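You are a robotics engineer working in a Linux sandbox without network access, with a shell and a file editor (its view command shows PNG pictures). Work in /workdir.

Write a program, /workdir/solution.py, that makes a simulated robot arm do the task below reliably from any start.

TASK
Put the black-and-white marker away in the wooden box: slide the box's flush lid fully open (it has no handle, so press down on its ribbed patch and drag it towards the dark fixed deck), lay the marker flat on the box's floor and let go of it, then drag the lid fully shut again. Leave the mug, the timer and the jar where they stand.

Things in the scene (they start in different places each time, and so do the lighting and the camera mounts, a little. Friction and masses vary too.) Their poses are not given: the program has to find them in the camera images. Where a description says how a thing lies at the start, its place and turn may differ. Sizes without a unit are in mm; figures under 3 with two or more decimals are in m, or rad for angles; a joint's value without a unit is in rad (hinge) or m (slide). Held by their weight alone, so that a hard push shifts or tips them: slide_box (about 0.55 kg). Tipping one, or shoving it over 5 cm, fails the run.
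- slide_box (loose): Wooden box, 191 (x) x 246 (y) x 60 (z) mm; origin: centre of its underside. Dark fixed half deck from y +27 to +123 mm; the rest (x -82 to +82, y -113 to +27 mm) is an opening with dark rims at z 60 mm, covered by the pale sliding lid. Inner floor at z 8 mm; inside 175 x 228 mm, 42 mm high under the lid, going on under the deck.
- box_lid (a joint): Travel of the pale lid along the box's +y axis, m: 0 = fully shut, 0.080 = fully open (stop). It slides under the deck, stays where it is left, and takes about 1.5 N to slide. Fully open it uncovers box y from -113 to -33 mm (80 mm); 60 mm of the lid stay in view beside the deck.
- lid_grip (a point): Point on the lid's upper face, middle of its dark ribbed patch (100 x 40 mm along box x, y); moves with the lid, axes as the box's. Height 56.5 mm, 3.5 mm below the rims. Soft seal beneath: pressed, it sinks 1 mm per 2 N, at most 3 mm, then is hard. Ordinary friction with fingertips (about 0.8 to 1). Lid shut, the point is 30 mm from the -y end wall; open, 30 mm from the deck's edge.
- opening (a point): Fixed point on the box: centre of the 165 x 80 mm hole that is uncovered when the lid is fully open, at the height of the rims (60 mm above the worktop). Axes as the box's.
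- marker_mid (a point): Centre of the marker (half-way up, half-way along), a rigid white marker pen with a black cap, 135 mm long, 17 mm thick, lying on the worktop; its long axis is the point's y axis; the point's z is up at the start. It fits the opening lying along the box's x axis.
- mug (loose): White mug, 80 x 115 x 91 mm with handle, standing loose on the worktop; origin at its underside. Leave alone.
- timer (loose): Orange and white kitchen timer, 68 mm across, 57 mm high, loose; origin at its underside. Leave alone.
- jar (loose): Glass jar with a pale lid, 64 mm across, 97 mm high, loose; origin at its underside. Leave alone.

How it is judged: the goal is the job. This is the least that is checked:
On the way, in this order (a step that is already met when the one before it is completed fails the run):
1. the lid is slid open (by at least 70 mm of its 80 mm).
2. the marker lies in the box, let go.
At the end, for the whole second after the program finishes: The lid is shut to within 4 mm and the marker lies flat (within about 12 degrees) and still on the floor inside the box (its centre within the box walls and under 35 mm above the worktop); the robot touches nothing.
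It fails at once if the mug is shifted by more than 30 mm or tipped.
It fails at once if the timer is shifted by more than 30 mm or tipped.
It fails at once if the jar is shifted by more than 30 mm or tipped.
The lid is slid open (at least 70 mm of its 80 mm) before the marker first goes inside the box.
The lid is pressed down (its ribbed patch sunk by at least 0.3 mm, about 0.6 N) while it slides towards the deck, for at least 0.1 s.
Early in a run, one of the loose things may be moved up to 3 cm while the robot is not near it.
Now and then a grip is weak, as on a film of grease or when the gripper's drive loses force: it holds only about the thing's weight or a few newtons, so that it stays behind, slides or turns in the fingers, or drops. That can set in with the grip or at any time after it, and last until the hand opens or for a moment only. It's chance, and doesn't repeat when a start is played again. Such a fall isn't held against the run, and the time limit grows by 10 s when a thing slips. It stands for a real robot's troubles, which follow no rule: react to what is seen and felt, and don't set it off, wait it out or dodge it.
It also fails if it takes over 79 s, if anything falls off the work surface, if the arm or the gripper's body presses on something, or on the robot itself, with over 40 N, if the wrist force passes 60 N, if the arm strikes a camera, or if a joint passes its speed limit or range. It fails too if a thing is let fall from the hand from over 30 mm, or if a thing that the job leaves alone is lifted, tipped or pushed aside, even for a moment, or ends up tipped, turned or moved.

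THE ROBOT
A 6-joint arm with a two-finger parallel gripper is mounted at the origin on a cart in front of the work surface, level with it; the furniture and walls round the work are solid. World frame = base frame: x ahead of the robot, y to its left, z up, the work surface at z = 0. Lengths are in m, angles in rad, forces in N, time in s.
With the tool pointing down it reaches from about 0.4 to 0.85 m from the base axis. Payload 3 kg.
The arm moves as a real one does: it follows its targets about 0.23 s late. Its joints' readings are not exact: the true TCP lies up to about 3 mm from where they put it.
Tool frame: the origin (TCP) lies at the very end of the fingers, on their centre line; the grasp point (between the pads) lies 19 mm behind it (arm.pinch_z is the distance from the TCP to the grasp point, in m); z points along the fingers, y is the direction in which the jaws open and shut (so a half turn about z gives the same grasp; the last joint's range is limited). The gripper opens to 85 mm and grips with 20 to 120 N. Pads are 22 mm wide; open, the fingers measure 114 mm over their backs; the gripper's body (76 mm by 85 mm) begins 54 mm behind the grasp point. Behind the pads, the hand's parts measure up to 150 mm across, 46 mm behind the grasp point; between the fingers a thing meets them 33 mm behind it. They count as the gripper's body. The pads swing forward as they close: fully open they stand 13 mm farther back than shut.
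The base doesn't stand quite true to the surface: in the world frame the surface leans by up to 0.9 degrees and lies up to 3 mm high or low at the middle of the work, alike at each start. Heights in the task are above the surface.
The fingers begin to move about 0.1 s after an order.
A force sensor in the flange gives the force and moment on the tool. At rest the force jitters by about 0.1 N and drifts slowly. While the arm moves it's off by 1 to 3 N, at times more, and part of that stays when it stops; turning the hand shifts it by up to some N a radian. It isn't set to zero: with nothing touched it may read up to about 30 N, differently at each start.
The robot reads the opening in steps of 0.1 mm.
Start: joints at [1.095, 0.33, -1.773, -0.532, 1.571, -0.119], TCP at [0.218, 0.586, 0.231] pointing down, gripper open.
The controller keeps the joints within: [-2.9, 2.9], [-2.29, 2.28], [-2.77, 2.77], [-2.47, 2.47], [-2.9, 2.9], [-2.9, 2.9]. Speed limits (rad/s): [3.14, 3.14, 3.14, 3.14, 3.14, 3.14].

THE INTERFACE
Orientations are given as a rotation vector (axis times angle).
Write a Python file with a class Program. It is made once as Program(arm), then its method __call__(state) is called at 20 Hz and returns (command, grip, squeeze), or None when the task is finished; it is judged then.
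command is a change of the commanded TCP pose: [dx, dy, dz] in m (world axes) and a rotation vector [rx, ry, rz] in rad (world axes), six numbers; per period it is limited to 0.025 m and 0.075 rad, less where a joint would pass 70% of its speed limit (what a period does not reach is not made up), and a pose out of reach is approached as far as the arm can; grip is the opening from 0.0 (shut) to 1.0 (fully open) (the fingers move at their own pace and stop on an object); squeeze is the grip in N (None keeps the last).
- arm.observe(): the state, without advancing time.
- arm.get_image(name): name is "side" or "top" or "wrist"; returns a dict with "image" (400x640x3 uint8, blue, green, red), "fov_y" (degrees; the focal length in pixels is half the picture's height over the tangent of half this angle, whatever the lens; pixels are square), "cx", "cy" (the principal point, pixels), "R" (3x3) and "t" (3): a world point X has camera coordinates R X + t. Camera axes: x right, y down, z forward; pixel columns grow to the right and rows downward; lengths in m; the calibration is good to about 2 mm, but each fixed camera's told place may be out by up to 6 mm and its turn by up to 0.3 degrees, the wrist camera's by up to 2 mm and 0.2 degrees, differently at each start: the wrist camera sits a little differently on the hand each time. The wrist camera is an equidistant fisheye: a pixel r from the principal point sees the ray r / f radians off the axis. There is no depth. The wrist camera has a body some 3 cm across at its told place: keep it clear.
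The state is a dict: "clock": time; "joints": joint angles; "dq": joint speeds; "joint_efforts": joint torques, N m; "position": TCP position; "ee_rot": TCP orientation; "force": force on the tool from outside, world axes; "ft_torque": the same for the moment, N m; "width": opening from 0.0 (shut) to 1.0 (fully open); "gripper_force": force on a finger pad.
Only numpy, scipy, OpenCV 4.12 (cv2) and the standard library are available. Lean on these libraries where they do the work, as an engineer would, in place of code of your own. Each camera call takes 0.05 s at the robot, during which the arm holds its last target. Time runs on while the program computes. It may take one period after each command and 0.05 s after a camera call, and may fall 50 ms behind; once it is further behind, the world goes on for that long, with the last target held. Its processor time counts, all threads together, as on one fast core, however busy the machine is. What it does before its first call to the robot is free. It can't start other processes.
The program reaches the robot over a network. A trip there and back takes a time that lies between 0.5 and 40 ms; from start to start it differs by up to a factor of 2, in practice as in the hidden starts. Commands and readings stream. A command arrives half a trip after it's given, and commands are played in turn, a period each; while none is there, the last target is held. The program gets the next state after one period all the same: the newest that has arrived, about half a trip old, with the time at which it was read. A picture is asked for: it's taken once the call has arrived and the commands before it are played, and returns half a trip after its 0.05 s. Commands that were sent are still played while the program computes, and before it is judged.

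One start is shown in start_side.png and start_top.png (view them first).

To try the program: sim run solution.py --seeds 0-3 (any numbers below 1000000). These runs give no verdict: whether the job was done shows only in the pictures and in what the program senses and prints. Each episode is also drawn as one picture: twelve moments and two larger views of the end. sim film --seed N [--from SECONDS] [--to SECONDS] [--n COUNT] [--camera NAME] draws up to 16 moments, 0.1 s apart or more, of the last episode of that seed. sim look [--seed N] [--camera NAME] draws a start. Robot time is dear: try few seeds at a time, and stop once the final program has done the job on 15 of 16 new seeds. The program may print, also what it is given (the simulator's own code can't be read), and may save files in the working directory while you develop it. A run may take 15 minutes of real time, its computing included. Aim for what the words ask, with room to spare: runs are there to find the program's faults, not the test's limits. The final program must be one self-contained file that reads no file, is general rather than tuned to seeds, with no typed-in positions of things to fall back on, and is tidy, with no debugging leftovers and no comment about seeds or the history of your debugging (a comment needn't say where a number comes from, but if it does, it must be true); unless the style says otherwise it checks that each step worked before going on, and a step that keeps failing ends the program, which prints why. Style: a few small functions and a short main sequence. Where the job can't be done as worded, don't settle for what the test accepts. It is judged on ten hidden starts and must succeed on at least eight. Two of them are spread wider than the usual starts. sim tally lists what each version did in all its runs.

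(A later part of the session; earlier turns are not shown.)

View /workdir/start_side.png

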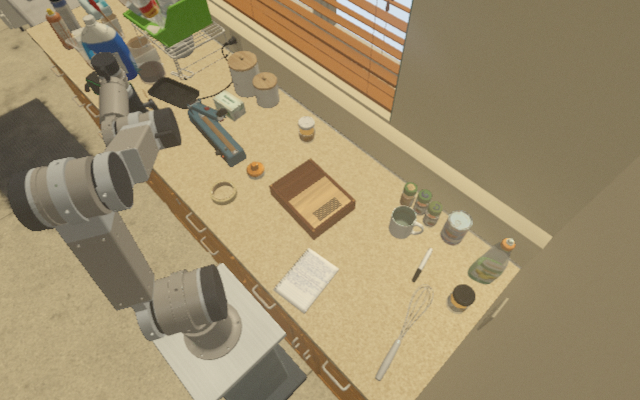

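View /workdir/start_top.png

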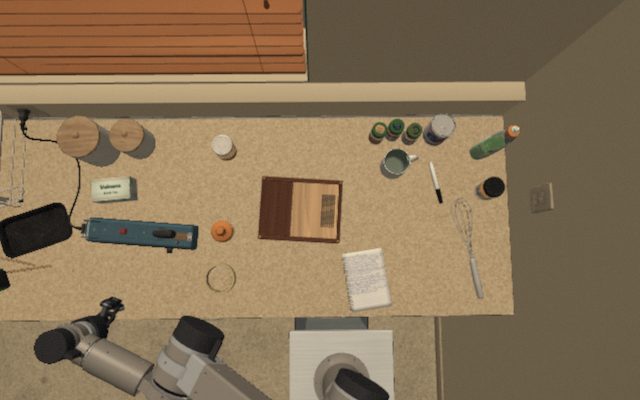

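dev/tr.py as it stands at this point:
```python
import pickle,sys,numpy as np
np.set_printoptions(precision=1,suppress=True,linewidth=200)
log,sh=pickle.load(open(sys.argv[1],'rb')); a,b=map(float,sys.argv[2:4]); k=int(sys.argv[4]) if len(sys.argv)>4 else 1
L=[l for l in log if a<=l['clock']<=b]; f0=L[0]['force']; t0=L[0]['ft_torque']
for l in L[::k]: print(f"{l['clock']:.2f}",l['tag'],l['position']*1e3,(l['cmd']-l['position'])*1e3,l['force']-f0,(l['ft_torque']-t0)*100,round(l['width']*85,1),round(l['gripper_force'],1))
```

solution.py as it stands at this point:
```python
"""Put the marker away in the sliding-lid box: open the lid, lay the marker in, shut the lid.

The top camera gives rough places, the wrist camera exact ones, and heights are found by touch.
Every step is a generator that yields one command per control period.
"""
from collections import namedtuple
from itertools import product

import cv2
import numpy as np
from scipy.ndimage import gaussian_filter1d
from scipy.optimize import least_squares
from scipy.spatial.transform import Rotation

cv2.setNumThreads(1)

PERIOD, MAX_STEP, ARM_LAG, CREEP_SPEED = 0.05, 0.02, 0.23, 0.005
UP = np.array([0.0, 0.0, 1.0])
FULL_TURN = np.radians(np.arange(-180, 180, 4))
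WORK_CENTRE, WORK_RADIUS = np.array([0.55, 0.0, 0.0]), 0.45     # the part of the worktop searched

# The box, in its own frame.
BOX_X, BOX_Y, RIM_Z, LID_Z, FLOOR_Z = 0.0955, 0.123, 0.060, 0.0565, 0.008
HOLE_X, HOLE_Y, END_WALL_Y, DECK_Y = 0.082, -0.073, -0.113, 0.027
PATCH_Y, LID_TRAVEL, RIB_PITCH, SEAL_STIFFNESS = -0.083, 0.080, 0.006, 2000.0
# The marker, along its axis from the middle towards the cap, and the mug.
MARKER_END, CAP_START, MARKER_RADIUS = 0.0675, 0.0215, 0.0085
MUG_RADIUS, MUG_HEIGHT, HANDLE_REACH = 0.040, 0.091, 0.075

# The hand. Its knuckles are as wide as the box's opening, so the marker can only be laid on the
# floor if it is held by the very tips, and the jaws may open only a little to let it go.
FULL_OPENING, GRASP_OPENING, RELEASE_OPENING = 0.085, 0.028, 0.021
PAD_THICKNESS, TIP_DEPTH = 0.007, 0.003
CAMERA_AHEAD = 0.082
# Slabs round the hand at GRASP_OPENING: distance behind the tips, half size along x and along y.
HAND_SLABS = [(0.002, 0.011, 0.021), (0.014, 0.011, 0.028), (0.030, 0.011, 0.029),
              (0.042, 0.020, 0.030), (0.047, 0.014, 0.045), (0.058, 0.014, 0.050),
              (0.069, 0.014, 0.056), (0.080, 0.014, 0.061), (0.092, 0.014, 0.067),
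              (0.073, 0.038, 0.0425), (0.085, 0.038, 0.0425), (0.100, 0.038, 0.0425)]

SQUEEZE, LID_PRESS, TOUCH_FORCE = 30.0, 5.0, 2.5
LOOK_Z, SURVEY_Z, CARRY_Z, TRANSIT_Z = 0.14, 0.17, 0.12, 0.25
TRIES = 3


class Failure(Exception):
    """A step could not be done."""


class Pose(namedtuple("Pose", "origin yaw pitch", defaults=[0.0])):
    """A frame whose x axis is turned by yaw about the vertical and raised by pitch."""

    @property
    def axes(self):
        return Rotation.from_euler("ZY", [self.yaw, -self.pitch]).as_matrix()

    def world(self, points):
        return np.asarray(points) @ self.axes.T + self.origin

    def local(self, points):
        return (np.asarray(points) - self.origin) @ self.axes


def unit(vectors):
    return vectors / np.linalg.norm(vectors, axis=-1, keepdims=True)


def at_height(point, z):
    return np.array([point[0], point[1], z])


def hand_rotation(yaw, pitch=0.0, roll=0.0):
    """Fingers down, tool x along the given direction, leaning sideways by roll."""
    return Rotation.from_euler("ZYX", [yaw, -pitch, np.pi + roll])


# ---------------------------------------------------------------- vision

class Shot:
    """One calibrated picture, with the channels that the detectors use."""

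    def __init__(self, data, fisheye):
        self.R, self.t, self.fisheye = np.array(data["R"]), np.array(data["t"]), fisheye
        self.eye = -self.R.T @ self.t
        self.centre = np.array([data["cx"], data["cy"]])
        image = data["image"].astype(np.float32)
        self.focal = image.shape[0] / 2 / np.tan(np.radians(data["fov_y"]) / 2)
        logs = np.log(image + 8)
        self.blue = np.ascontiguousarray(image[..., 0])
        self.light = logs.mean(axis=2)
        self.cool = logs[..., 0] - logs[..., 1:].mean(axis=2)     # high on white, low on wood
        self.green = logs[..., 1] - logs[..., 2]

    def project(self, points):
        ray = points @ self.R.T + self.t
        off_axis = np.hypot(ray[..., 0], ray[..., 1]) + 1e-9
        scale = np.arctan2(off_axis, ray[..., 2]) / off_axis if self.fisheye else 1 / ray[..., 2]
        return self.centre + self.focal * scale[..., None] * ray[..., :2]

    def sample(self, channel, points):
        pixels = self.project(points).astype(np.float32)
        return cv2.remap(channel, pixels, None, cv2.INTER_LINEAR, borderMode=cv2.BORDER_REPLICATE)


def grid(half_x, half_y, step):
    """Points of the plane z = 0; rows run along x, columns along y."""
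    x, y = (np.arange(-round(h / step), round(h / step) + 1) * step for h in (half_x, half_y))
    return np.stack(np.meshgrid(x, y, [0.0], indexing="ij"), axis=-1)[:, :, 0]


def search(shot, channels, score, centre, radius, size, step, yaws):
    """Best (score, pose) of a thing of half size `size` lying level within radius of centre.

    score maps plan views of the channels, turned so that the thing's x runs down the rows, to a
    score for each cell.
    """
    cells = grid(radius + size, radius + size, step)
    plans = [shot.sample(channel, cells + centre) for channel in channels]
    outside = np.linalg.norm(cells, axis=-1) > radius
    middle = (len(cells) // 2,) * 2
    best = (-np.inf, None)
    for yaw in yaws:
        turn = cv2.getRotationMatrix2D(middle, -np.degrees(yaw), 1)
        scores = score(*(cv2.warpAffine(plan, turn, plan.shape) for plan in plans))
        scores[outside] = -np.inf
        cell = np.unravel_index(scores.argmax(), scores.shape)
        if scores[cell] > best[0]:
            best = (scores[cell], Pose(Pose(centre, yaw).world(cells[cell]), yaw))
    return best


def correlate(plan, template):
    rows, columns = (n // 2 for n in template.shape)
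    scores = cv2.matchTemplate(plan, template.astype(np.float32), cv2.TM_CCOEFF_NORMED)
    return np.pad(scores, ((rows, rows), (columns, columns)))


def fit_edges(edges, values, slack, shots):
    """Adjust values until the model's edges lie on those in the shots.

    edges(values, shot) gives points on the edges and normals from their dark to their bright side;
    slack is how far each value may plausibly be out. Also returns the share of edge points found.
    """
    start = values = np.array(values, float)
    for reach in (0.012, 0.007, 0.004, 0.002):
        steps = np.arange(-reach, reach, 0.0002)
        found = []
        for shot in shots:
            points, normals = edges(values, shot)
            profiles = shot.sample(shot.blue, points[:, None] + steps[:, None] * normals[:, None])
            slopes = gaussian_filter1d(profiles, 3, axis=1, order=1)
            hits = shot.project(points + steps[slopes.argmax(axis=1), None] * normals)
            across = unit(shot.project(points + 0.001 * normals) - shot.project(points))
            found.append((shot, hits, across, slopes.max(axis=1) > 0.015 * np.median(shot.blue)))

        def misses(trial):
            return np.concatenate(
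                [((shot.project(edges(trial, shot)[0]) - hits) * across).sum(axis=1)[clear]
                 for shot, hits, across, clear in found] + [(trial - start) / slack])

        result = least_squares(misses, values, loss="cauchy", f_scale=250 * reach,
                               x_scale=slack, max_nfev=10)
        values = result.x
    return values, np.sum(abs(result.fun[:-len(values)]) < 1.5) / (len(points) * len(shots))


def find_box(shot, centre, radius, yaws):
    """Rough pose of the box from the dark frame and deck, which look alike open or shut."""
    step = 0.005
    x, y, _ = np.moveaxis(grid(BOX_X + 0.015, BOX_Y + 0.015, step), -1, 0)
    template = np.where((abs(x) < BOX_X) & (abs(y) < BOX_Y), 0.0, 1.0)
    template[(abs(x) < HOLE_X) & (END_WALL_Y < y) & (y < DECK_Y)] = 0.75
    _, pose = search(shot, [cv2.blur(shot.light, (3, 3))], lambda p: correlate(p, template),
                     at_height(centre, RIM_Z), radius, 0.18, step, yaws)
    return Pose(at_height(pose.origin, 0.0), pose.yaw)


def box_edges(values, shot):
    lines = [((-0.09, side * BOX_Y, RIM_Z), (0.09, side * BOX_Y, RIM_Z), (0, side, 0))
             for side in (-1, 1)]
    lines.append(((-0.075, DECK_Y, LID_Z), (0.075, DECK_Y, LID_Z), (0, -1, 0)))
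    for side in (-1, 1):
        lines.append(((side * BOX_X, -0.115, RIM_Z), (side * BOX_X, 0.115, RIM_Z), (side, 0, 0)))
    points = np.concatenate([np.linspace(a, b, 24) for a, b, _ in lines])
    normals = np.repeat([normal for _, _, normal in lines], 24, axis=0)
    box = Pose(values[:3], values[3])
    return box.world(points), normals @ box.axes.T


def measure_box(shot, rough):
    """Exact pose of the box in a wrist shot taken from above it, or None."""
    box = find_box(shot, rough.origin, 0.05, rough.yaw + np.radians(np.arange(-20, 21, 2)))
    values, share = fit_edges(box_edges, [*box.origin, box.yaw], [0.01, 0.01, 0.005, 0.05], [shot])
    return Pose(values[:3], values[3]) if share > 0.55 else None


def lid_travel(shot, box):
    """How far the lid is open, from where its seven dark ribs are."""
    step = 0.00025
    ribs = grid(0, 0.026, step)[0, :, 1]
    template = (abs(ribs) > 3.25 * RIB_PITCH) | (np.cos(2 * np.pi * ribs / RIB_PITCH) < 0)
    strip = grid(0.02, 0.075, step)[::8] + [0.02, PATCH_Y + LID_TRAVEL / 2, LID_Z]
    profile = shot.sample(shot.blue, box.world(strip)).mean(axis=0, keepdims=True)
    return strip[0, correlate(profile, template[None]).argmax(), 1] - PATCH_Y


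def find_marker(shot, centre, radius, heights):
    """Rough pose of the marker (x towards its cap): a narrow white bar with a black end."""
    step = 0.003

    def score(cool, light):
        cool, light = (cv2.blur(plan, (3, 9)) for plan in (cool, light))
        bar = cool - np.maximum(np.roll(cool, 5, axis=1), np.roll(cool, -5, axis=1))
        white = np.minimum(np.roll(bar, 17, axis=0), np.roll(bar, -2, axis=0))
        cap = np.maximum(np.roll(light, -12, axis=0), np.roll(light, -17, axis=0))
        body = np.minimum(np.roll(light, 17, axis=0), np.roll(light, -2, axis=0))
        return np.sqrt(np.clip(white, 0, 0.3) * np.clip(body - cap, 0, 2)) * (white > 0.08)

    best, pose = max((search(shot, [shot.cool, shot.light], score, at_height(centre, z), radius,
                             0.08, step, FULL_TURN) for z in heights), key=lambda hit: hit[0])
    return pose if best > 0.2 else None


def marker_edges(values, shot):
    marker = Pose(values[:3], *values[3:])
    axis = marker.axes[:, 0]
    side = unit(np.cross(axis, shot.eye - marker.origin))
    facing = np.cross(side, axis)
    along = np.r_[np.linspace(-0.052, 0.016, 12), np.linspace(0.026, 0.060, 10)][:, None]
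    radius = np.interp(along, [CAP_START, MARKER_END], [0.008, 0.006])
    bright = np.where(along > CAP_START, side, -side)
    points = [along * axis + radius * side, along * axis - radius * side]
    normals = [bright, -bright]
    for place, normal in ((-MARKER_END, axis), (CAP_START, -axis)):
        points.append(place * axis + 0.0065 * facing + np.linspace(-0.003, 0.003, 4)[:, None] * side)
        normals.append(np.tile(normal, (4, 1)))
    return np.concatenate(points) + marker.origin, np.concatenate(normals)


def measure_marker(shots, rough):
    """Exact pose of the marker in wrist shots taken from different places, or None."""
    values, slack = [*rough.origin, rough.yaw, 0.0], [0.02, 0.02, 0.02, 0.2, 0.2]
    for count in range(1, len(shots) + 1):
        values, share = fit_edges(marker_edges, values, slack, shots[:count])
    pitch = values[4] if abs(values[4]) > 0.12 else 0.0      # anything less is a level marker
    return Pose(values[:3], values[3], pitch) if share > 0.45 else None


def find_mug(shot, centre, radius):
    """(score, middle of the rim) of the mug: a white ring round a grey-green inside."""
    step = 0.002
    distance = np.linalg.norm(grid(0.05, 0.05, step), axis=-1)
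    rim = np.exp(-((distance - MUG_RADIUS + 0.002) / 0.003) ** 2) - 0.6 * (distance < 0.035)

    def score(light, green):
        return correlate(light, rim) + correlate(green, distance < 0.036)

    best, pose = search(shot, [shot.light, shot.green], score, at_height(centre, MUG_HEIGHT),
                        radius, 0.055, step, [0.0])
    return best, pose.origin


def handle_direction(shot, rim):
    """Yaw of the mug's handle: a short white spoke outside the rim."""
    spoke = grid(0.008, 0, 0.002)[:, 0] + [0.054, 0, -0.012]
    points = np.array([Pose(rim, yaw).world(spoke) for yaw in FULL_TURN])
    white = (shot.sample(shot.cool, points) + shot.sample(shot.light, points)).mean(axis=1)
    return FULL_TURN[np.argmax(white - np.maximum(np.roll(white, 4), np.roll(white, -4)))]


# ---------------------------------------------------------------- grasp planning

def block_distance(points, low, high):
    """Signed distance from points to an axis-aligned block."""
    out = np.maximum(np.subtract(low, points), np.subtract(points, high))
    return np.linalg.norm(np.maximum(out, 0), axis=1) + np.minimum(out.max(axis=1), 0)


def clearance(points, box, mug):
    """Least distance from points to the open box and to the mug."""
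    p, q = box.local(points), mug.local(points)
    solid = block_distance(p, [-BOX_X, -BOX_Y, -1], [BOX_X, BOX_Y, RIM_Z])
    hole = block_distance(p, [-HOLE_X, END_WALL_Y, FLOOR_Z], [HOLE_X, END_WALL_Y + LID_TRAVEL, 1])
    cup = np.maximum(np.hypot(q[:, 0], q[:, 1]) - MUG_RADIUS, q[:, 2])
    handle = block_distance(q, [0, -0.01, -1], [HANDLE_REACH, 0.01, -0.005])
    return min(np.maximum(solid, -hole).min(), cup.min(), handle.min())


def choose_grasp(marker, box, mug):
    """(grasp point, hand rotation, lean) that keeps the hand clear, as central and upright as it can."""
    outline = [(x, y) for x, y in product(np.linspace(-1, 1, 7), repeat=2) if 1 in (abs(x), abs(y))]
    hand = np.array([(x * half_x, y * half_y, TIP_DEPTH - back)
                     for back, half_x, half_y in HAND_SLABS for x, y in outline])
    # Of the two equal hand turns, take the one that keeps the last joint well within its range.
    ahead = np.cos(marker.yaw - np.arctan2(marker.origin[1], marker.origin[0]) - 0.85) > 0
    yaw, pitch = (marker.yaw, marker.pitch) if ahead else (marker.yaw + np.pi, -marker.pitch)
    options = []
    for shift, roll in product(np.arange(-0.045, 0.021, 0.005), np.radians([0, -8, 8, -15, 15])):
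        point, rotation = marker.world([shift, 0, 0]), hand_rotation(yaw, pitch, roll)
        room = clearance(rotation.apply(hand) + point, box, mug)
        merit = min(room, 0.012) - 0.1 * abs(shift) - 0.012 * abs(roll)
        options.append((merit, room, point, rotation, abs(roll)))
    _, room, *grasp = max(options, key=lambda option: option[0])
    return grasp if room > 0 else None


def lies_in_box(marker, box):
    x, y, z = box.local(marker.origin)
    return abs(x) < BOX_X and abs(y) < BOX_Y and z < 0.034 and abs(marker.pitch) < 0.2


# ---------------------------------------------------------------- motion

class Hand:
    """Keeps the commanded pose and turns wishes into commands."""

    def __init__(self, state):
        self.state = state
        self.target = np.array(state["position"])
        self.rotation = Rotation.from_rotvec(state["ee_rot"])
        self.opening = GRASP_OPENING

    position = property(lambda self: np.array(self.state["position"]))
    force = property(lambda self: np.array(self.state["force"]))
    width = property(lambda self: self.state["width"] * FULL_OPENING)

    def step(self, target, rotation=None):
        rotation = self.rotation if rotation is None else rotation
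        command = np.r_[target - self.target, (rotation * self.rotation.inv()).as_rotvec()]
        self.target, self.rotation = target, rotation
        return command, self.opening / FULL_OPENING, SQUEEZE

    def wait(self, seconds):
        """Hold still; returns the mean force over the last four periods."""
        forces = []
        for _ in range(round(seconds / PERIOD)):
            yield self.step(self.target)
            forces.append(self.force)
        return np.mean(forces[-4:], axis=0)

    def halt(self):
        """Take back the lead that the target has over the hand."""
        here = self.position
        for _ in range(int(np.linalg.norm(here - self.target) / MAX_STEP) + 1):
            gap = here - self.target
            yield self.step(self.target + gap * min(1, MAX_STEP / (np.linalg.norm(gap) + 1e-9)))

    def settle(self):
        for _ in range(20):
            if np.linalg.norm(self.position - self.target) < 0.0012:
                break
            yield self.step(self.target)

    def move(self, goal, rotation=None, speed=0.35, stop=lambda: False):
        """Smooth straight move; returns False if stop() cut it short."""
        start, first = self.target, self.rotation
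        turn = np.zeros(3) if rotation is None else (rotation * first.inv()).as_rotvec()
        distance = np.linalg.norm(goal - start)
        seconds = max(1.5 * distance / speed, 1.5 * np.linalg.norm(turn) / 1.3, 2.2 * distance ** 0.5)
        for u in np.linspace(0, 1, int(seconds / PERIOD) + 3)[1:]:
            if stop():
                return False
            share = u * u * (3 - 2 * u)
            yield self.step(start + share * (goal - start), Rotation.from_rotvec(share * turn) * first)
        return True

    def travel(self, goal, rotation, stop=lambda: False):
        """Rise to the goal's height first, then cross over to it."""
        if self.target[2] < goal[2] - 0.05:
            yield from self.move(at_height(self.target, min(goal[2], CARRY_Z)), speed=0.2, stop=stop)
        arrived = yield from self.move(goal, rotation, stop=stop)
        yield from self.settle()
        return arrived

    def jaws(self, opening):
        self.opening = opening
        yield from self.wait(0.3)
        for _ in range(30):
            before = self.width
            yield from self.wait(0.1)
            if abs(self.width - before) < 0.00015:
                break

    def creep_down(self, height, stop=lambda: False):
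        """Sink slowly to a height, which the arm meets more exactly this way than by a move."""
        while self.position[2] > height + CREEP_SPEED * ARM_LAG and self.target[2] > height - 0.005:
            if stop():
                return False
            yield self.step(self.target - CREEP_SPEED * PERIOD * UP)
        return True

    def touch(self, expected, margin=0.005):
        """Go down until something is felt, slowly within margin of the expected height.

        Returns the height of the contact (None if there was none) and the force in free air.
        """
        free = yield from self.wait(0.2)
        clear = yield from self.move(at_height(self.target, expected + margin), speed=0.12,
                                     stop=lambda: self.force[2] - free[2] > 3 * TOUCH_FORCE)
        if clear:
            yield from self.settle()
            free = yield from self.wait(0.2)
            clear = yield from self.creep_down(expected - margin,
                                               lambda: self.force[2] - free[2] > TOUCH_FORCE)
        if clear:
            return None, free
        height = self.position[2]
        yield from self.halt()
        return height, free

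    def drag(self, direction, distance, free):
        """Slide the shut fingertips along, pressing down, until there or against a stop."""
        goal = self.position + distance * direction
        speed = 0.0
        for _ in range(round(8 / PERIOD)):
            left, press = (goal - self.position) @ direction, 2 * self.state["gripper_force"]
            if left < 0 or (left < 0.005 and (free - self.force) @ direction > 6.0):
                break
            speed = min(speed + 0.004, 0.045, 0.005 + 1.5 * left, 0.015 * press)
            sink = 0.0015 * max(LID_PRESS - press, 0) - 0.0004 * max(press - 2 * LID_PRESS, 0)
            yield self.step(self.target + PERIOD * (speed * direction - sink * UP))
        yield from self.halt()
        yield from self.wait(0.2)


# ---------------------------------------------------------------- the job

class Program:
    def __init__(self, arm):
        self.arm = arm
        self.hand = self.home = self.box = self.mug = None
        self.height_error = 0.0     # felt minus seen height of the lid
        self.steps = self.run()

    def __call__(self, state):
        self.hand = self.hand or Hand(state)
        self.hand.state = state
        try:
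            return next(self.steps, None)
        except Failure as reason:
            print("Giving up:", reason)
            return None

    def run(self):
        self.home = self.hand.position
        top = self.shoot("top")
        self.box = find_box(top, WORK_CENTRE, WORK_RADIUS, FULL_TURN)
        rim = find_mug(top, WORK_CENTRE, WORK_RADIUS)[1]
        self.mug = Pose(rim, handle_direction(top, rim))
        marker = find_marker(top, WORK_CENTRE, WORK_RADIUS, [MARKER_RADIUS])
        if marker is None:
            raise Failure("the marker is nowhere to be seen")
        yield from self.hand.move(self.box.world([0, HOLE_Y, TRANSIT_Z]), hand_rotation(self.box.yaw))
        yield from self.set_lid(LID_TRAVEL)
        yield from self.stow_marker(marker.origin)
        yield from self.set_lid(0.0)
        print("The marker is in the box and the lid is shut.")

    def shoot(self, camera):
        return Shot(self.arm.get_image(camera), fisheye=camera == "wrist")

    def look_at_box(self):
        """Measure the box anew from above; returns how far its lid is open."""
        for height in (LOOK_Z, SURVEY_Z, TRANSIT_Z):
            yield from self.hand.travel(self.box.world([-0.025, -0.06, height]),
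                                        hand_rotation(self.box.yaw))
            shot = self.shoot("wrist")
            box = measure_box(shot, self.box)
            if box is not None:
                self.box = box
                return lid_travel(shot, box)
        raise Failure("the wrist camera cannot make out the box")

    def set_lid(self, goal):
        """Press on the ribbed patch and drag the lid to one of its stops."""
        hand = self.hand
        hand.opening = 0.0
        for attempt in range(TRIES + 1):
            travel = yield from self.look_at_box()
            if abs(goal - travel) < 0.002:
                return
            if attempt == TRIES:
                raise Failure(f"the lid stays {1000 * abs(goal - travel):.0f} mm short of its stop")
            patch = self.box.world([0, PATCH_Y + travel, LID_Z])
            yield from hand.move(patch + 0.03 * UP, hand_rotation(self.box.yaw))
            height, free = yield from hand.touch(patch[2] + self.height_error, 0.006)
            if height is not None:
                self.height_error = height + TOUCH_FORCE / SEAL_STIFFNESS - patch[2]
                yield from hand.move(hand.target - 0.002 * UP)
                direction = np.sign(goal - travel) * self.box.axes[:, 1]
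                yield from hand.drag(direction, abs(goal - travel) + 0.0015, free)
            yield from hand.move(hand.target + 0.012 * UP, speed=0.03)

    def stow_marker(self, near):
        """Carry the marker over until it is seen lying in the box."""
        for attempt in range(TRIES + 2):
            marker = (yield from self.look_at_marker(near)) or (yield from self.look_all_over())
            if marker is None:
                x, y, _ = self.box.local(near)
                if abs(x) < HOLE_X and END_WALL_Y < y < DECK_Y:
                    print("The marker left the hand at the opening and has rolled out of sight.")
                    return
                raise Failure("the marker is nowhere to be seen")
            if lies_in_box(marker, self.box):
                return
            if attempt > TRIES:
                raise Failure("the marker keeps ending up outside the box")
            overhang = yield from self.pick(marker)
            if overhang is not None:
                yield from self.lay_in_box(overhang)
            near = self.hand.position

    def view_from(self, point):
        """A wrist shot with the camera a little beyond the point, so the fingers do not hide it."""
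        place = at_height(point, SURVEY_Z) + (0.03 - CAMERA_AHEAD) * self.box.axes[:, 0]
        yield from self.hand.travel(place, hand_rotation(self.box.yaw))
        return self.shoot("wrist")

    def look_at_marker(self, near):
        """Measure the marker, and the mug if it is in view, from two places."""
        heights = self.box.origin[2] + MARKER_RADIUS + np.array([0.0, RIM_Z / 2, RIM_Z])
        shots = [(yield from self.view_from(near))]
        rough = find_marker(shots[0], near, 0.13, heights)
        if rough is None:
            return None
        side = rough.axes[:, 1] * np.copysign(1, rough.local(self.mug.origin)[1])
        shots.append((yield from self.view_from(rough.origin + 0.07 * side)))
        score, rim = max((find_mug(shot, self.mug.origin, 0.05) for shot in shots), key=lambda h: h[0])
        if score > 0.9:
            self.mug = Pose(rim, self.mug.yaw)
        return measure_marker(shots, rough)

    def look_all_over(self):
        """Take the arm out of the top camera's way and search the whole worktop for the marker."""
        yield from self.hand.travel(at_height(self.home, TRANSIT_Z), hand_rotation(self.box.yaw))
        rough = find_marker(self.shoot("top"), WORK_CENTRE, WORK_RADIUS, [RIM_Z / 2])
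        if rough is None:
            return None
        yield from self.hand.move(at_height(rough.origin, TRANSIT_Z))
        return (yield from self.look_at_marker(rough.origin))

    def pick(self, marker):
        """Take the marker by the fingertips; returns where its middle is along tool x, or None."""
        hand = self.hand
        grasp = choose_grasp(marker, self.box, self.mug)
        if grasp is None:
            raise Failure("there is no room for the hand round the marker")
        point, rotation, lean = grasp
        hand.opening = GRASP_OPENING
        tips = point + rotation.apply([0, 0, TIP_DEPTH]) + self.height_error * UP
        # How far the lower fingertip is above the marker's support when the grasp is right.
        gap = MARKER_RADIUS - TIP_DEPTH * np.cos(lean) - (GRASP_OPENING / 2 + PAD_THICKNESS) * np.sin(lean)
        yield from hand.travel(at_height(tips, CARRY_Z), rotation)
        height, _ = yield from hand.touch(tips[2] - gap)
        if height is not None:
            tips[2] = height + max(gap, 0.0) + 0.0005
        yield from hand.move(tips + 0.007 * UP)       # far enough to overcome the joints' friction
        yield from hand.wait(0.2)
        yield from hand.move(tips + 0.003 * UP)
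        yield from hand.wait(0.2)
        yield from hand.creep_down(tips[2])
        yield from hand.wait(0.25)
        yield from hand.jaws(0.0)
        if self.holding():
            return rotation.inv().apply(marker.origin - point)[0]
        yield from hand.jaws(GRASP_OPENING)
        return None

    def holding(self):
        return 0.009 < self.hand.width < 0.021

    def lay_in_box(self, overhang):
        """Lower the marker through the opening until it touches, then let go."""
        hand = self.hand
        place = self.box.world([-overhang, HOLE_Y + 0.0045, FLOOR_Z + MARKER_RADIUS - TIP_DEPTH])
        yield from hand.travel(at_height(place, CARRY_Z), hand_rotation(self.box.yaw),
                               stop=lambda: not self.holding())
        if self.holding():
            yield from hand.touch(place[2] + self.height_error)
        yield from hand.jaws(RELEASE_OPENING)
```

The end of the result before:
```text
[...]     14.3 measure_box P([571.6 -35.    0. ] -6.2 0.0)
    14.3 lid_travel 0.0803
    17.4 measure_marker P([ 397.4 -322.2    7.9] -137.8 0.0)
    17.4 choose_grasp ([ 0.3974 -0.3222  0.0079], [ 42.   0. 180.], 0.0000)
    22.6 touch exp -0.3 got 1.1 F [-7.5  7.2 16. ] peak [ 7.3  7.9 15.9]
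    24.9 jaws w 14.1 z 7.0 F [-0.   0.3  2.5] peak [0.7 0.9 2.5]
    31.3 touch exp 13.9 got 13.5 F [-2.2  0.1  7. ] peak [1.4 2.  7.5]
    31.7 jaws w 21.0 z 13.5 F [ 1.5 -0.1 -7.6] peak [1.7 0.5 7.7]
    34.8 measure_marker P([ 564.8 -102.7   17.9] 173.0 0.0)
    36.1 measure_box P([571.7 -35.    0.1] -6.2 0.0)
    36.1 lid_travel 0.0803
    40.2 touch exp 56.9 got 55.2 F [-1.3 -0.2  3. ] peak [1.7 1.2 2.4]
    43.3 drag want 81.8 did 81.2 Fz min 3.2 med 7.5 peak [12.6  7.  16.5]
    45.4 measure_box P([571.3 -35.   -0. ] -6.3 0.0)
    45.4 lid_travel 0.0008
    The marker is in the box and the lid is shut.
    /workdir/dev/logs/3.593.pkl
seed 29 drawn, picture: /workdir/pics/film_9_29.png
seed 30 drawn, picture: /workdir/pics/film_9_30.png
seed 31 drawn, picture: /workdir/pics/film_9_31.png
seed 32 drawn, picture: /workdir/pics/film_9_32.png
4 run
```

```bash
cd /workdir; python3 dev/tr.py dev/logs/5.872.pkl 42.8 47.2 2; echo; python3 dev/tr.py dev/logs/2.157.pkl 39.3 43.7 2; python3 - <<'E'
import pickle,glob,numpy as np
np.set_printoptions(precision=1,suppress=True,linewidth=200)
log,_=pickle.load(open('dev/logs/2.157.pkl','rb'))
for l in [l for l in log if 39.3<l['clock']<43.7][::2]: print(round(l['clock'],2),l['dq']*100,l['joint_efforts'])
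E
```

```text
42.83 touch [633.5  56.8  57. ] [-0.  -0.1 -1.7] [0. 0. 0.] [0. 0. 0.] 0.0 0.0
42.93 touch [633.5  56.8  56.5] [-0.  -0.1 -1.7] [0.5 0.  0.2] [1.  0.3 0. ] 0.0 0.0
43.03 touch [633.5  56.8  56. ] [-0.  -0.1 -1.7] [ 0.8 -0.1 -0.1] [ 1.4 -0.5 -0.8] 0.0 0.0
43.13 touch [633.5  56.8  55.5] [-0.1 -0.1 -1.7] [ 0.9 -0.  -0.2] [-3.   4.9 -1.6] 0.0 0.1
43.23 touch [633.6  56.8  55. ] [-0.1 -0.1 -1.8] [-0.5 -0.5 -0.1] [-7.2 13.7  0.3] 0.0 0.5
43.33 touch [633.6  56.8  54.6] [-0.1 -0.1 -1.8] [-0.7 -0.4  0.7] [-13.4  23.2  -0.7] 0.0 1.0
43.43 touch [633.6  56.8  54.1] [-0.   0.   0.2] [-1.6 -0.7  1.3] [-23.   36.1  -1.7] 0.0 1.4
43.53  [633.6  56.8  53.9] [-0.   0.  -1.1] [-1.3 -1.1  1.9] [-23.   37.3  -2.1] 0.0 1.5
43.63 drag [633.6  56.8  53.9] [-0.1 -0.2 -1.7] [-1.7 -1.   1.9] [-23.5  38.2  -2. ] 0.0 1.5
43.73 drag [633.5  56.8  53.6] [-0.1 -1.2 -1.7] [ 0.4 -1.4  2.2] [-25.9   7.8  -2.4] 0.0 1.9
43.83 drag [633.6  56.8  53.2] [-0.6 -2.9 -1.4] [-1.5 -1.1  3. ] [-20.7  44.2  -1.2] 0.0 2.2
43.93 drag [633.6  56.8  53. ] [-1.1 -5.5 -1.3] [-1.6 -0.8  3.4] [-17.4  40.8  -1.4] 0.0 2.4
44.03 drag [633.3  56.8  52.8] [-1.4 -8.8 -1.2] [ 3.3 -0.9  3.4] [-13.6 -58.7   0.6] 0.0 2.5
44.13 drag [632.8  56.   52.5] [ -1.7 -12.1  -0.9] [5.6 1.5 4.1] [  10.3 -104.6    0.7] -0.0 2.8
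44.23 drag [632.3  53.1  52. ] [ -2.  -13.7  -0.4] [4.9 1.3 7.9] [ 13.8 -97.2  -0.6] -0.0 4.8
44.33 drag [631.7  49.5  51.5] [ -2.3 -14.5   0.2] [ 3.7  3.1 15.4] [ 24.9 -40.8   5.1] -0.0 8.8
44.43 drag [631.1  45.5  51. ] [ -2.5 -14.9   1.1] [ 0.7  2.4 24.2] [40.4 16.4  2.7] -0.0 13.1
44.53 drag [630.5  41.4  50.6] [ -2.7 -15.3   2.2] [-1.9  4.  31.8] [49.8 57.8  2. ] -0.0 16.6
44.63 drag [629.6  37.1  50.8] [ -2.6 -15.4   3. ] [-1.3  2.9 28.9] [49.  44.   2.6] -0.0 15.3
44.73 drag [628.6  32.7  51.1] [ -2.4 -15.3   3.4] [ 0.9  2.4 24.5] [38.   3.8  1. ] -0.0 13.2
44.83 drag [627.5  28.2  51.4] [ -2.2 -15.3   3.7] [ 3.   2.5 19.7] [ 25.5 -49.3   0.5] -0.0 10.8
44.93 drag [626.5  23.7  51.8] [ -2.1 -15.2   3.8] [ 5.8  1.4 15.7] [ 13.9 -99.8   2.4] -0.0 8.6
45.03 drag [625.5  19.2  52. ] [ -1.9 -15.1   3.8] [ 8.   0.6 11.9] [   5.1 -145.8   -2.1] -0.0 6.9
45.13 drag [624.5  14.7  52.2] [ -1.7 -15.1   3.8] [8.9 0.3 9.7] [  -4.  -183.1    0.3] -0.0 5.8
45.23 drag [623.6  10.3  52.3] [ -1.7 -15.1   3.6] [9.5 0.6 8. ] [  -0.4 -170.1    0.2] -0.0 4.8
45.33 drag [622.7   5.9  52.4] [ -1.6 -15.1   3.6] [9.2 0.8 6.7] [  -1.3 -169.1    1.9] -0.0 4.7
45.43 drag [621.9   1.5  52.4] [ -1.6 -15.1   3.5] [8.7 0.9 7.7] [  -0.8 -161.8    0.6] -0.0 4.6
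45.53 drag [621.   -2.9  52.5] [ -1.5 -14.7   3.5] [8.3 1.2 7.7] [   1.6 -151.9    0.7] -0.0 4.7
45.63 drag [620.2  -7.2  52.5] [ -1.3 -13.7   3.5] [7.7 0.5 7.9] [   3.5 -141.1    1.4] -0.0 4.9
45.73 drag [619.5 -11.2  52.4] [ -1.1 -12.5   3.5] [7.5 0.4 8.7] [   7.1 -131.    -0.6] -0.0 5.1
45.83 drag [618.8 -14.6  52.5] [ -0.9 -11.2   3.5] [6.7 1.3 8.6] [   6.8 -121.3    1. ] -0.0 5.3
45.93 drag [618.3 -17.5  52.5] [ -0.6 -10.    3.6] [6.7 0.6 9.4] [   7.8 -115.4    0.5] -0.0 5.4
46.03 drag [617.8 -19.8  52.5] [-0.4 -8.9  3.6] [6.5 0.4 9.7] [  10.4 -110.    -1.7] -0.0 5.5
46.13 drag [617.5 -21.6  52.5] [-0.2 -8.   3.6] [7.4 5.3 8.1] [  94.5 -125.7    1.4] -0.0 4.9
46.23 drag [617.3 -21.7  52.4] [0.2 0.2 0.1] [7.9 6.1 8.7] [ 116.3 -132.8   -0.1] -0.0 5.2
46.33 drag [617.4 -21.7  52.7] [ 0.1  0.2 -0.2] [4.8 5.9 4.8] [105.5 -72.8   1.5] -0.0 3.4
46.43  [617.5 -21.8  52.9] [-0.   0.2 -0.2] [2.4 6.6 3.5] [107.9 -34.7  -0.5] -0.0 2.8
46.53  [617.6 -21.8  53. ] [-0.1  0.2  1.1] [1.4 5.4 3.6] [ 92.5 -16.2   3.5] -0.0 2.8
46.63  [617.6 -21.8  53. ] [-0.1  0.2  3.4] [1.7 5.5 3.8] [ 92.4 -21.7   3.3] -0.0 2.8
46.73  [617.6 -21.8  53. ] [-0.1  0.2  6.2] [1.6 5.5 3.7] [ 91.7 -22.4   1.7] -0.0 2.8
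46.83  [617.7 -21.8  53.6] [-0.2  0.3  8.2] [-0.8  3.7  2.3] [69.  29.3 -1.9] -0.0 2.2
46.93  [617.3 -21.8  55.8] [0.2 0.3 7.9] [ 0.6  1.5 -1.3] [ 1.4 -2.8  0.6] -0.0 0.2
47.03  [617.1 -21.8  59. ] [0.4 0.2 5.5] [ 0.3  0.8 -2.5] [-0.5  3.4 -0.1] 0.0 0.0
47.13  [617.2 -21.6  61.8] [0.3 0.  6.8] [ 0.5  0.7 -2.1] [-2.2  4.2  2.3] 0.0 0.0

39.30 touch [630.2 103.6  55.9] [-0.1 -0.2 -1.7] [0. 0. 0.] [0. 0. 0.] 0.0 0.0
39.40 touch [630.3 103.6  55.4] [-0.1 -0.2 -1.7] [-0.4 -0.2  0.4] [1.3 1.  1.3] 0.0 0.0
39.50 touch [630.3 103.6  54.9] [-0.1 -0.2 -1.7] [-0.5 -0.7  0.8] [-3.6  5.4  1.3] 0.0 0.3
39.60 touch [630.3 103.6  54.5] [-0.1 -0.2 -1.8] [-1.1 -1.3  1.1] [-11.6  13.7   1.9] 0.0 0.7
39.70 touch [630.3 103.6  54. ] [-0.1 -0.2 -1.8] [-1.7 -1.6  1.8] [-19.8  22.2  -0.1] 0.0 1.1
39.80 touch [630.4 103.6  53.6] [-0.2 -0.2 -1.9] [-2.1 -1.6  2.9] [-28.7  30.3   2.1] 0.0 1.5
39.90  [630.4 103.6  53.1] [-0.   0.  -0.1] [-2.1 -2.1  3.5] [-34.9  32.5   3.3] 0.0 1.9
40.00  [630.4 103.6  53.1] [-0.   0.  -1.6] [-2.4 -2.4  3.8] [-35.5  32.    2.8] 0.0 1.9
40.10 drag [630.4 103.6  53.1] [ 0.  -0.6 -1.7] [-2.3 -2.1  3.3] [-35.5  33.1   3.3] 0.0 1.9
40.20 drag [630.2 103.6  52.4] [ 0.3 -2.  -1.1] [ 0.7 -3.2  5.1] [-39.2 -25.4   0.8] 0.0 2.6
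40.30 drag [630.3 103.6  52.2] [ 0.3 -4.2 -0.9] [-1.1 -3.2  5.9] [-44.8  23.2   0.2] 0.0 2.8
40.40 drag [630.4 103.6  52.2] [ 0.4 -7.2 -0.9] [-1.9 -3.5  5.9] [-46.2  42.9  -0.5] 0.0 2.8
40.50 drag [630.5 103.6  52.2] [  0.5 -11.   -1. ] [-3.3 -3.3  5.7] [-45.6  68.7  -0.6] 0.0 2.7
40.60 drag [630.3 102.9  52. ] [  0.9 -14.7  -0.8] [-0.2  0.8  5.6] [30.2  5.5 -1.4] -0.0 2.9
40.70 drag [630.4  99.9  51.8] [  1.  -16.2  -0.6] [-0.2  1.5  6.9] [30.7  2.3 -2.3] -0.0 3.5
40.80 drag [630.7  96.   51.7] [  1.  -16.8  -0.4] [-1.8  0.7 10. ] [30.2 35.2 -1.4] -0.0 5.1
40.90 drag [631.   91.7  51.5] [  0.9 -17.   -0.2] [-3.3  1.9 13.5] [25.8 68.  -2. ] 0.0 6.9
41.00 drag [631.4  87.3  51.3] [  0.9 -17.1   0.2] [-4.3  1.4 17.1] [ 24.7 100.9  -3.6] 0.0 8.6
41.10 drag [631.7  82.9  51.1] [  0.8 -17.2   0.7] [-7.   1.1 19.6] [ 26.6 129.    0.8] 0.0 10.3
41.20 drag [632.   78.4  50.9] [  0.8 -17.2   1.3] [-7.7  2.1 23.4] [ 24.8 153.4  -1.7] 0.0 12.0
41.30 drag [632.3  73.9  50.7] [  0.7 -17.2   2.1] [-8.5  1.4 26.1] [ 21.5 171.9   2. ] 0.0 13.7
41.40 drag [632.5  69.5  50.6] [  0.7 -17.2   3. ] [-9.4  1.3 30.3] [ 23.7 188.6   0.4] 0.0 15.4
41.50 drag [632.8  65.   50.8] [  0.7 -17.2   3.7] [-10.9   0.7  27.9] [ 24.6 207.4   2.6] 0.0 14.1
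41.60 drag [633.   60.5  51.2] [  0.7 -17.2   3.9] [-9.5  0.6 22.1] [ 22.2 191.8  -0.4] 0.0 11.1
41.70 drag [633.2  56.   51.6] [  0.8 -17.2   4. ] [-9.3  1.8 15.4] [ 19.6 176.5   2.5] 0.0 8.1
41.80 drag [633.4  51.4  51.9] [  0.8 -17.2   3.8] [-8.9  1.1 11.2] [ 19.3 166.5   2.7] 0.0 5.7
41.90 drag [633.6  46.9  52.2] [  0.8 -17.2   3.6] [-6.7  1.7  8.4] [ 22.7 123.1   1.7] -0.0 4.0
42.00 drag [634.   42.4  52.4] [  0.7 -16.8   3.4] [-4.8  2.1  5. ] [ 20.8 105.5   0.9] -0.0 2.9
42.10 drag [634.3  38.   52.5] [  0.6 -15.8   3.2] [-5.4  1.   4.9] [ 19.2 105.   -1.3] -0.0 2.9
42.20 drag [634.4  34.   52.4] [  0.7 -14.5   3.3] [-3.   1.1  5.9] [26.4 55.9 -1. ] -0.0 3.0
42.30 drag [634.6  30.4  52.5] [  0.6 -13.2   3.3] [-2.7  1.   6.7] [27.9 57.3 -0.9] -0.0 3.1
42.40 drag [634.7  27.4  52.5] [  0.6 -11.9   3.3] [-3.1  2.5  5.6] [23.  54.7 -2.2] -0.0 3.2
42.50 drag [634.8  25.1  52.4] [  0.5 -10.8   3.3] [-1.8  1.5  5.8] [24.2 48.  -3.5] -0.0 3.3
42.60 drag [634.9  23.2  52.4] [ 0.5 -9.9  3.3] [-1.1  4.7  5.6] [89.7 39.1 -2.7] -0.0 3.0
42.70 drag [634.9  22.1  52.5] [ 0.5 -9.5  3.3] [-0.4  5.2  5.4] [92.7  8.7 -0.8] -0.0 3.0
42.80 drag [634.9  21.1  52.5] [-0.   0.5  0. ] [-0.2  4.8  6. ] [94.7  5.9  1.5] -0.0 3.0
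42.90 drag [635.   20.9  52.5] [-0.   0.7 -0. ] [-0.6  4.9  5.7] [87.   5.5  3.6] -0.0 3.0
43.00 drag [635.   20.9  52.5] [-0.   0.7  0. ] [-0.9  4.9  5.5] [86.5  5.6  1.3] -0.0 3.0
43.10  [635.   21.2  52.5] [-0.   0.5  0.8] [-0.8 -0.7  6.6] [-32.5   2.6   3.8] -0.0 3.7
43.20  [635.   21.3  52.5] [-0.   0.4  2.7] [-0.6 -0.9  7. ] [-32.8   3.5   3.6] -0.0 3.7
43.30  [634.9  21.5  52.5] [-0.   0.1  5.3] [-0.7 -1.   7.8] [-32.2   5.1   4.7] -0.0 3.7
43.40  [634.9  21.6  52.5] [ 0. -0.  8.] [-0.6 -1.2  6.3] [-25.4   3.2   3. ] -0.0 3.4
43.50  [634.8  21.8  54. ] [ 0.1 -0.1  8.8] [ 1.8 -0.9  2.7] [-24.6 -26.6   0.3] 0.0 1.6
43.60  [634.3  21.9  56.6] [ 0.7 -0.3  7.7] [ 0.6  0.3 -1.3] [-8.5  1.  -2.9] 0.0 0.0
43.70  [634.3  22.   59.9] [ 0.6 -0.3  5.7] [ 0.3 -0.5 -0.2] [-3.2  0.9 -1.7] 0.0 0.0
39.35 [ 0.   1.3 -0.1 -1.4 -0.  -0.1] [ 16.1 -16.    0.6 -13.3  -1.2   1.3]
39.45 [ 0.1  1.3 -0.3 -1.2 -0.1  0.1] [ 16.1 -15.9   0.6 -13.3  -1.1   1.3]
39.55 [-0.1  1.2 -0.1 -1.3 -0.1  0.1] [ 16.1 -15.6   0.4 -13.2  -1.1   1.3]
39.65 [-0.1  1.4  0.  -1.3 -0.3  0. ] [ 16.2 -15.2   0.3 -13.1  -1.1   1.3]
39.75 [ 0.   1.2  0.1 -1.2  0.   0.1] [ 16.2 -14.8   0.1 -13.   -1.1   1.3]
39.85 [-0.   1.2 -0.1 -1.3 -0.1 -0. ] [ 16.2 -14.4  -0.1 -12.9  -1.1   1.3]
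39.95 [ 0.   0.  -0.1 -0.2 -0.2 -0. ] [ 16.8 -18.1   0.7 -11.7  -1.1   1.3]
40.05 [ 0.2  0.2 -0.1 -0.  -0.1  0. ] [ 17.3 -13.    1.7 -11.5  -1.    1.4]
40.15 [ 0.   1.6  0.3 -0.1 -0.  -0.1] [ 16.7 -14.3   2.3 -13.1  -1.    1.4]
40.25 [-0.2  0.8 -0.1 -1.1  0.  -0. ] [ 12.8 -13.4   2.1 -12.   -1.    1.1]
40.35 [-0.  -0.   0.2 -0.7  0.2 -0.2] [  5.3 -13.5   0.6 -12.3  -1.    0.5]
40.45 [-0.   0.   0.1 -0.8  0.  -0.1] [ -6.3 -14.   -1.8 -12.6  -1.   -0.6]
40.55 [-1.5  0.1 -1.9 -1.4  0.9 -6. ] [-16.9 -16.1  -0.5 -12.4  -1.   -1.5]
40.65 [-4.9 -0.1 -1.3 -0.6  0.2 -5.6] [-17.2 -19.1  -1.8 -11.8  -1.   -1.4]
40.75 [-5.9 -0.  -0.9 -1.   0.1 -6.4] [-16.9 -22.3  -2.4 -11.4  -0.9  -1.4]
40.85 [-6.7  0.  -1.2 -1.1  0.1 -7.1] [-16.9 -25.5  -2.9 -11.   -1.   -1.4]
40.95 [-7.1 -0.  -0.9 -1.  -0.1 -7. ] [-17.  -28.6  -3.3 -10.6  -1.   -1.4]
41.05 [-7.2 -0.1 -1.  -0.8 -0.3 -7.3] [-17.1 -32.5  -3.8 -10.1  -0.9  -1.4]
41.15 [-7.  -0.2 -0.8 -0.6  0.  -7. ] [-17.1 -37.7  -4.4  -9.6  -0.9  -1.4]
41.25 [-7.3 -0.  -0.5 -0.2  0.1 -6.9] [-17.2 -44.4  -5.2  -9.   -0.9  -1.4]
41.35 [-7.2 -0.1 -0.6 -0.3 -0.1 -7.1] [-17.2 -52.9  -6.1  -8.2  -0.9  -1.4]
41.45 [-7.2 -0.5 -0.5  0.5  0.  -7.2] [-17.2 -61.2  -6.8  -6.7  -0.9  -1.3]
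41.55 [-7.  -1.4 -0.9  0.1 -0.1 -6.9] [-17.1 -60.9  -4.3  -4.6  -0.9  -1.4]
41.65 [-7.1 -1.3 -1.  -0.1 -0.1 -7.2] [-17.  -64.9  -2.4  -2.1  -0.9  -1.4]
41.75 [-7.1 -1.1 -0.9 -0.  -0.1 -7. ] [-16.9 -68.5  -0.6   0.2  -0.9  -1.4]
41.85 [-7.  -1.  -0.6 -0.2 -0.1 -6.9] [-16.8 -71.1   0.6   2.1  -0.9  -1.4]
41.95 [-7.  -0.3 -0.3  0.1  0.2 -7.2] [-16.8 -72.7   0.8   3.3  -0.9  -1.4]
42.05 [-6.9 -0.3 -0.1 -0.2 -0.2 -7. ] [-16.6 -73.    0.9   3.9  -0.9  -1.4]
42.15 [-6.5 -0.2 -0.   1.5 -0.2 -6.2] [-16.4 -72.6   1.3   2.2  -0.9  -1.3]
42.25 [-5.6  0.   0.1 -0.   0.1 -5.6] [-16.3 -72.3   1.9   2.8  -0.9  -1.4]
42.35 [-4.8 -0.  -0.1  0.1  0.1 -4.5] [-16.2 -71.9   2.6   3.1  -0.9  -1.3]
42.45 [-3.8 -0.1 -0.   0.   0.1 -3.5] [-16.1 -71.4   3.3   3.3  -0.9  -1.4]
42.55 [-2.8  0.  -0.  -0.1  0.2 -2.9] [-16.1 -71.    3.9   3.5  -0.9  -1.3]
42.65 [-1.9 -0.2 -0.1 -0.1  0.  -2.2] [-18.7 -70.6   4.4   3.6  -0.9  -1.3]
42.75 [-1.6 -0.   0.   0.1  0.2 -1.5] [-18.6 -70.3   4.8   3.8  -0.9  -1.3]
42.85 [ 0.5  0.   0.1  0.1 -0.2  0.1] [-12.3 -61.7   4.6   2.5  -0.9  -1.1]
42.95 [-0.2 -0.1  0.1  0.1  0.1  0.1] [  9.8 -39.3   3.2  -3.3  -0.9   0.8]
43.05 [ 1.1 -0.1  0.   0.3 -0.7  4.6] [ 15.4 -29.2   2.4  -7.   -0.9   1.3]
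43.15 [-0.2  0.1  0.3  0.3  0.3  1.6] [ 16.5 -27.8   2.1  -8.4  -0.9   1.3]
43.25 [ 0.4 -0.   0.1 -0.3  0.3  0.6] [ 16.8 -39.6   2.   -6.5  -0.9   1.3]
43.35 [ 0.2 -0.  -0.2  0.2  0.   0.5] [ 16.8 -65.    2.3  -1.   -0.9   1.3]
43.45 [ 0.3 -4.3 -0.1  5.7  0.1  0.4] [ 16.5 -74.2   2.8   3.6  -0.9   1.3]
43.55 [ 0.3 -7.8 -0.  10.5  0.  -0.1] [ 16.  -76.4   4.2   2.8  -0.9   1.3]
43.65 [ 0.2 -7.8 -0.2  7.2 -0.1 -0.1] [ 15.8 -75.9   6.2   2.1  -0.9   1.3]
```

```bash
cd /workdir; python3 - <<'E'
s=open('solution.py').read()
a=s.index("    def drag("); b=s.index("# ---------------------------------------------------------------- the job")
s=s[:a]+'''    def drag(self, direction, distance, free):
        """Slide the shut fingertips along, pressing down, until there or against a stop.

        Friction in the joints makes the tips dig in or ride up as they start, so the drag gathers
        speed gently and slows whenever the press is off.
        """
        goal = self.position + distance * direction
        speed = 0.008
        for _ in range(round(10 / PERIOD)):
            left, press = (goal - self.position) @ direction, 2 * self.state["gripper_force"]
            if left < 0 or (left < 0.005 and (free - self.force) @ direction > 6.0):
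                break
            allowed = np.interp(press, [1.5, 3.5, 8.0, 13.0], [0.0, 0.035, 0.035, 0.005])
            speed = min(speed + 0.0015, allowed, 0.005 + 1.5 * left)
            rise = np.interp(press, [0.0, 4.5, 6.0, 16.0], [-0.007, 0.0, 0.0, 0.012])
            yield self.step(self.target + PERIOD * (speed * direction + rise * UP))
        yield from self.halt()
        yield from self.wait(0.2)


'''+s[b:]
s=s.replace("                yield from hand.move(hand.target - 0.002 * UP)\n","")
s=s.replace("SQUEEZE, LID_PRESS, TOUCH_FORCE = 30.0, 5.0, 2.5","SQUEEZE, TOUCH_FORCE = 30.0, 2.5")
s=s.replace("def touch(self, expected, margin=0.005)","def touch(self, expected, margin=0.006)").replace("self.height_error, 0.006)","self.height_error)")
open('solution.py','w').write(s)
E
cat > dev/lidonly.py <<'E'
def _no(s,near): yield from ()
Program.stow_marker=_no
E
cat solution.py dev/wrap.py dev/lidonly.py > dev/run.py; sim run dev/run.py --seeds 40; sim run dev/run.py --seeds 14
```

```text
seed 40: ran (25.7 s, 0.25 s of it while the program computed)
  peaks (forces smoothed over 0.04 s; joint_speed as a share of its limit): {'wrist_N': 12.06, 'joint_speed': 0.22}
  printed:
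    4.9 measure_box P([590.6  43.6  -3.1] -15.0 0.0)
    4.9 lid_travel 0.0010
    8.1 touch exp 53.4 got 54.8 F [-2.4 -0.7  3.3] peak [1.7 2.  4.5]
    11.5 drag want 80.5 did 81.7 Fz min 2.0 med 3.3 peak [6.5 4.6 4.9]
    13.9 measure_box P([590.6  43.6  -3.1] -15.0 0.0)
    13.9 lid_travel 0.0805
    14.1 measure_box P([590.6  43.6  -3.1] -15.0 0.0)
    14.1 lid_travel 0.0805
    18.5 touch exp 56.0 got 53.9 F [-2.6 -1.6  3.4] peak [2.4 1.2 4.1]
    22.2 drag want 82.0 did 81.6 Fz min 3.0 med 4.9 peak [ 6.2  5.8 11.3]
    24.3 measure_box P([590.7  43.7  -3.1] -15.0 0.0)
    24.3 lid_travel -0.0003
    The marker is in the box and the lid is shut.
    /workdir/dev/logs/1.668.pkl
seed 40 drawn, picture: /workdir/pics/film_10_40.png
1 run
seed 14: ran (26.44 s, 0.19 s of it while the program computed)
  peaks (forces smoothed over 0.04 s; joint_speed as a share of its limit): {'wrist_N': 15.15, 'joint_speed': 0.24}
  printed:
    4.3 measure_box P([494.7 127.1  -1.6] 12.4 0.0)
    4.3 lid_travel 0.0028
    8.4 touch exp 54.9 got 53.5 F [-1.5 -0.9  4.1] peak [1.4 1.2 4.8]
    12.4 drag want 78.8 did 79.8 Fz min 0.5 med 4.1 peak [7.3 3.3 7. ]
    14.8 measure_box P([494.7 127.1  -1.7] 12.5 0.0)
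    14.8 lid_travel 0.0803
    14.9 measure_box P([494.7 127.2  -1.7] 12.5 0.0)
    14.9 lid_travel 0.0803
    19.0 touch exp 54.6 got 53.2 F [-1.5 -1.5  2.7] peak [1.1 1.7 3.3]
    22.9 drag want 81.8 did 82.6 Fz min 2.4 med 4.6 peak [ 9.5  6.9 12.3]
    25.1 measure_box P([494.3 127.   -1.6] 12.4 0.0)
    25.1 lid_travel 0.0000
    The marker is in the box and the lid is shut.
    /workdir/dev/logs/5.093.pkl
seed 14 drawn, picture: /workdir/pics/film_11_14.png
1 run
```

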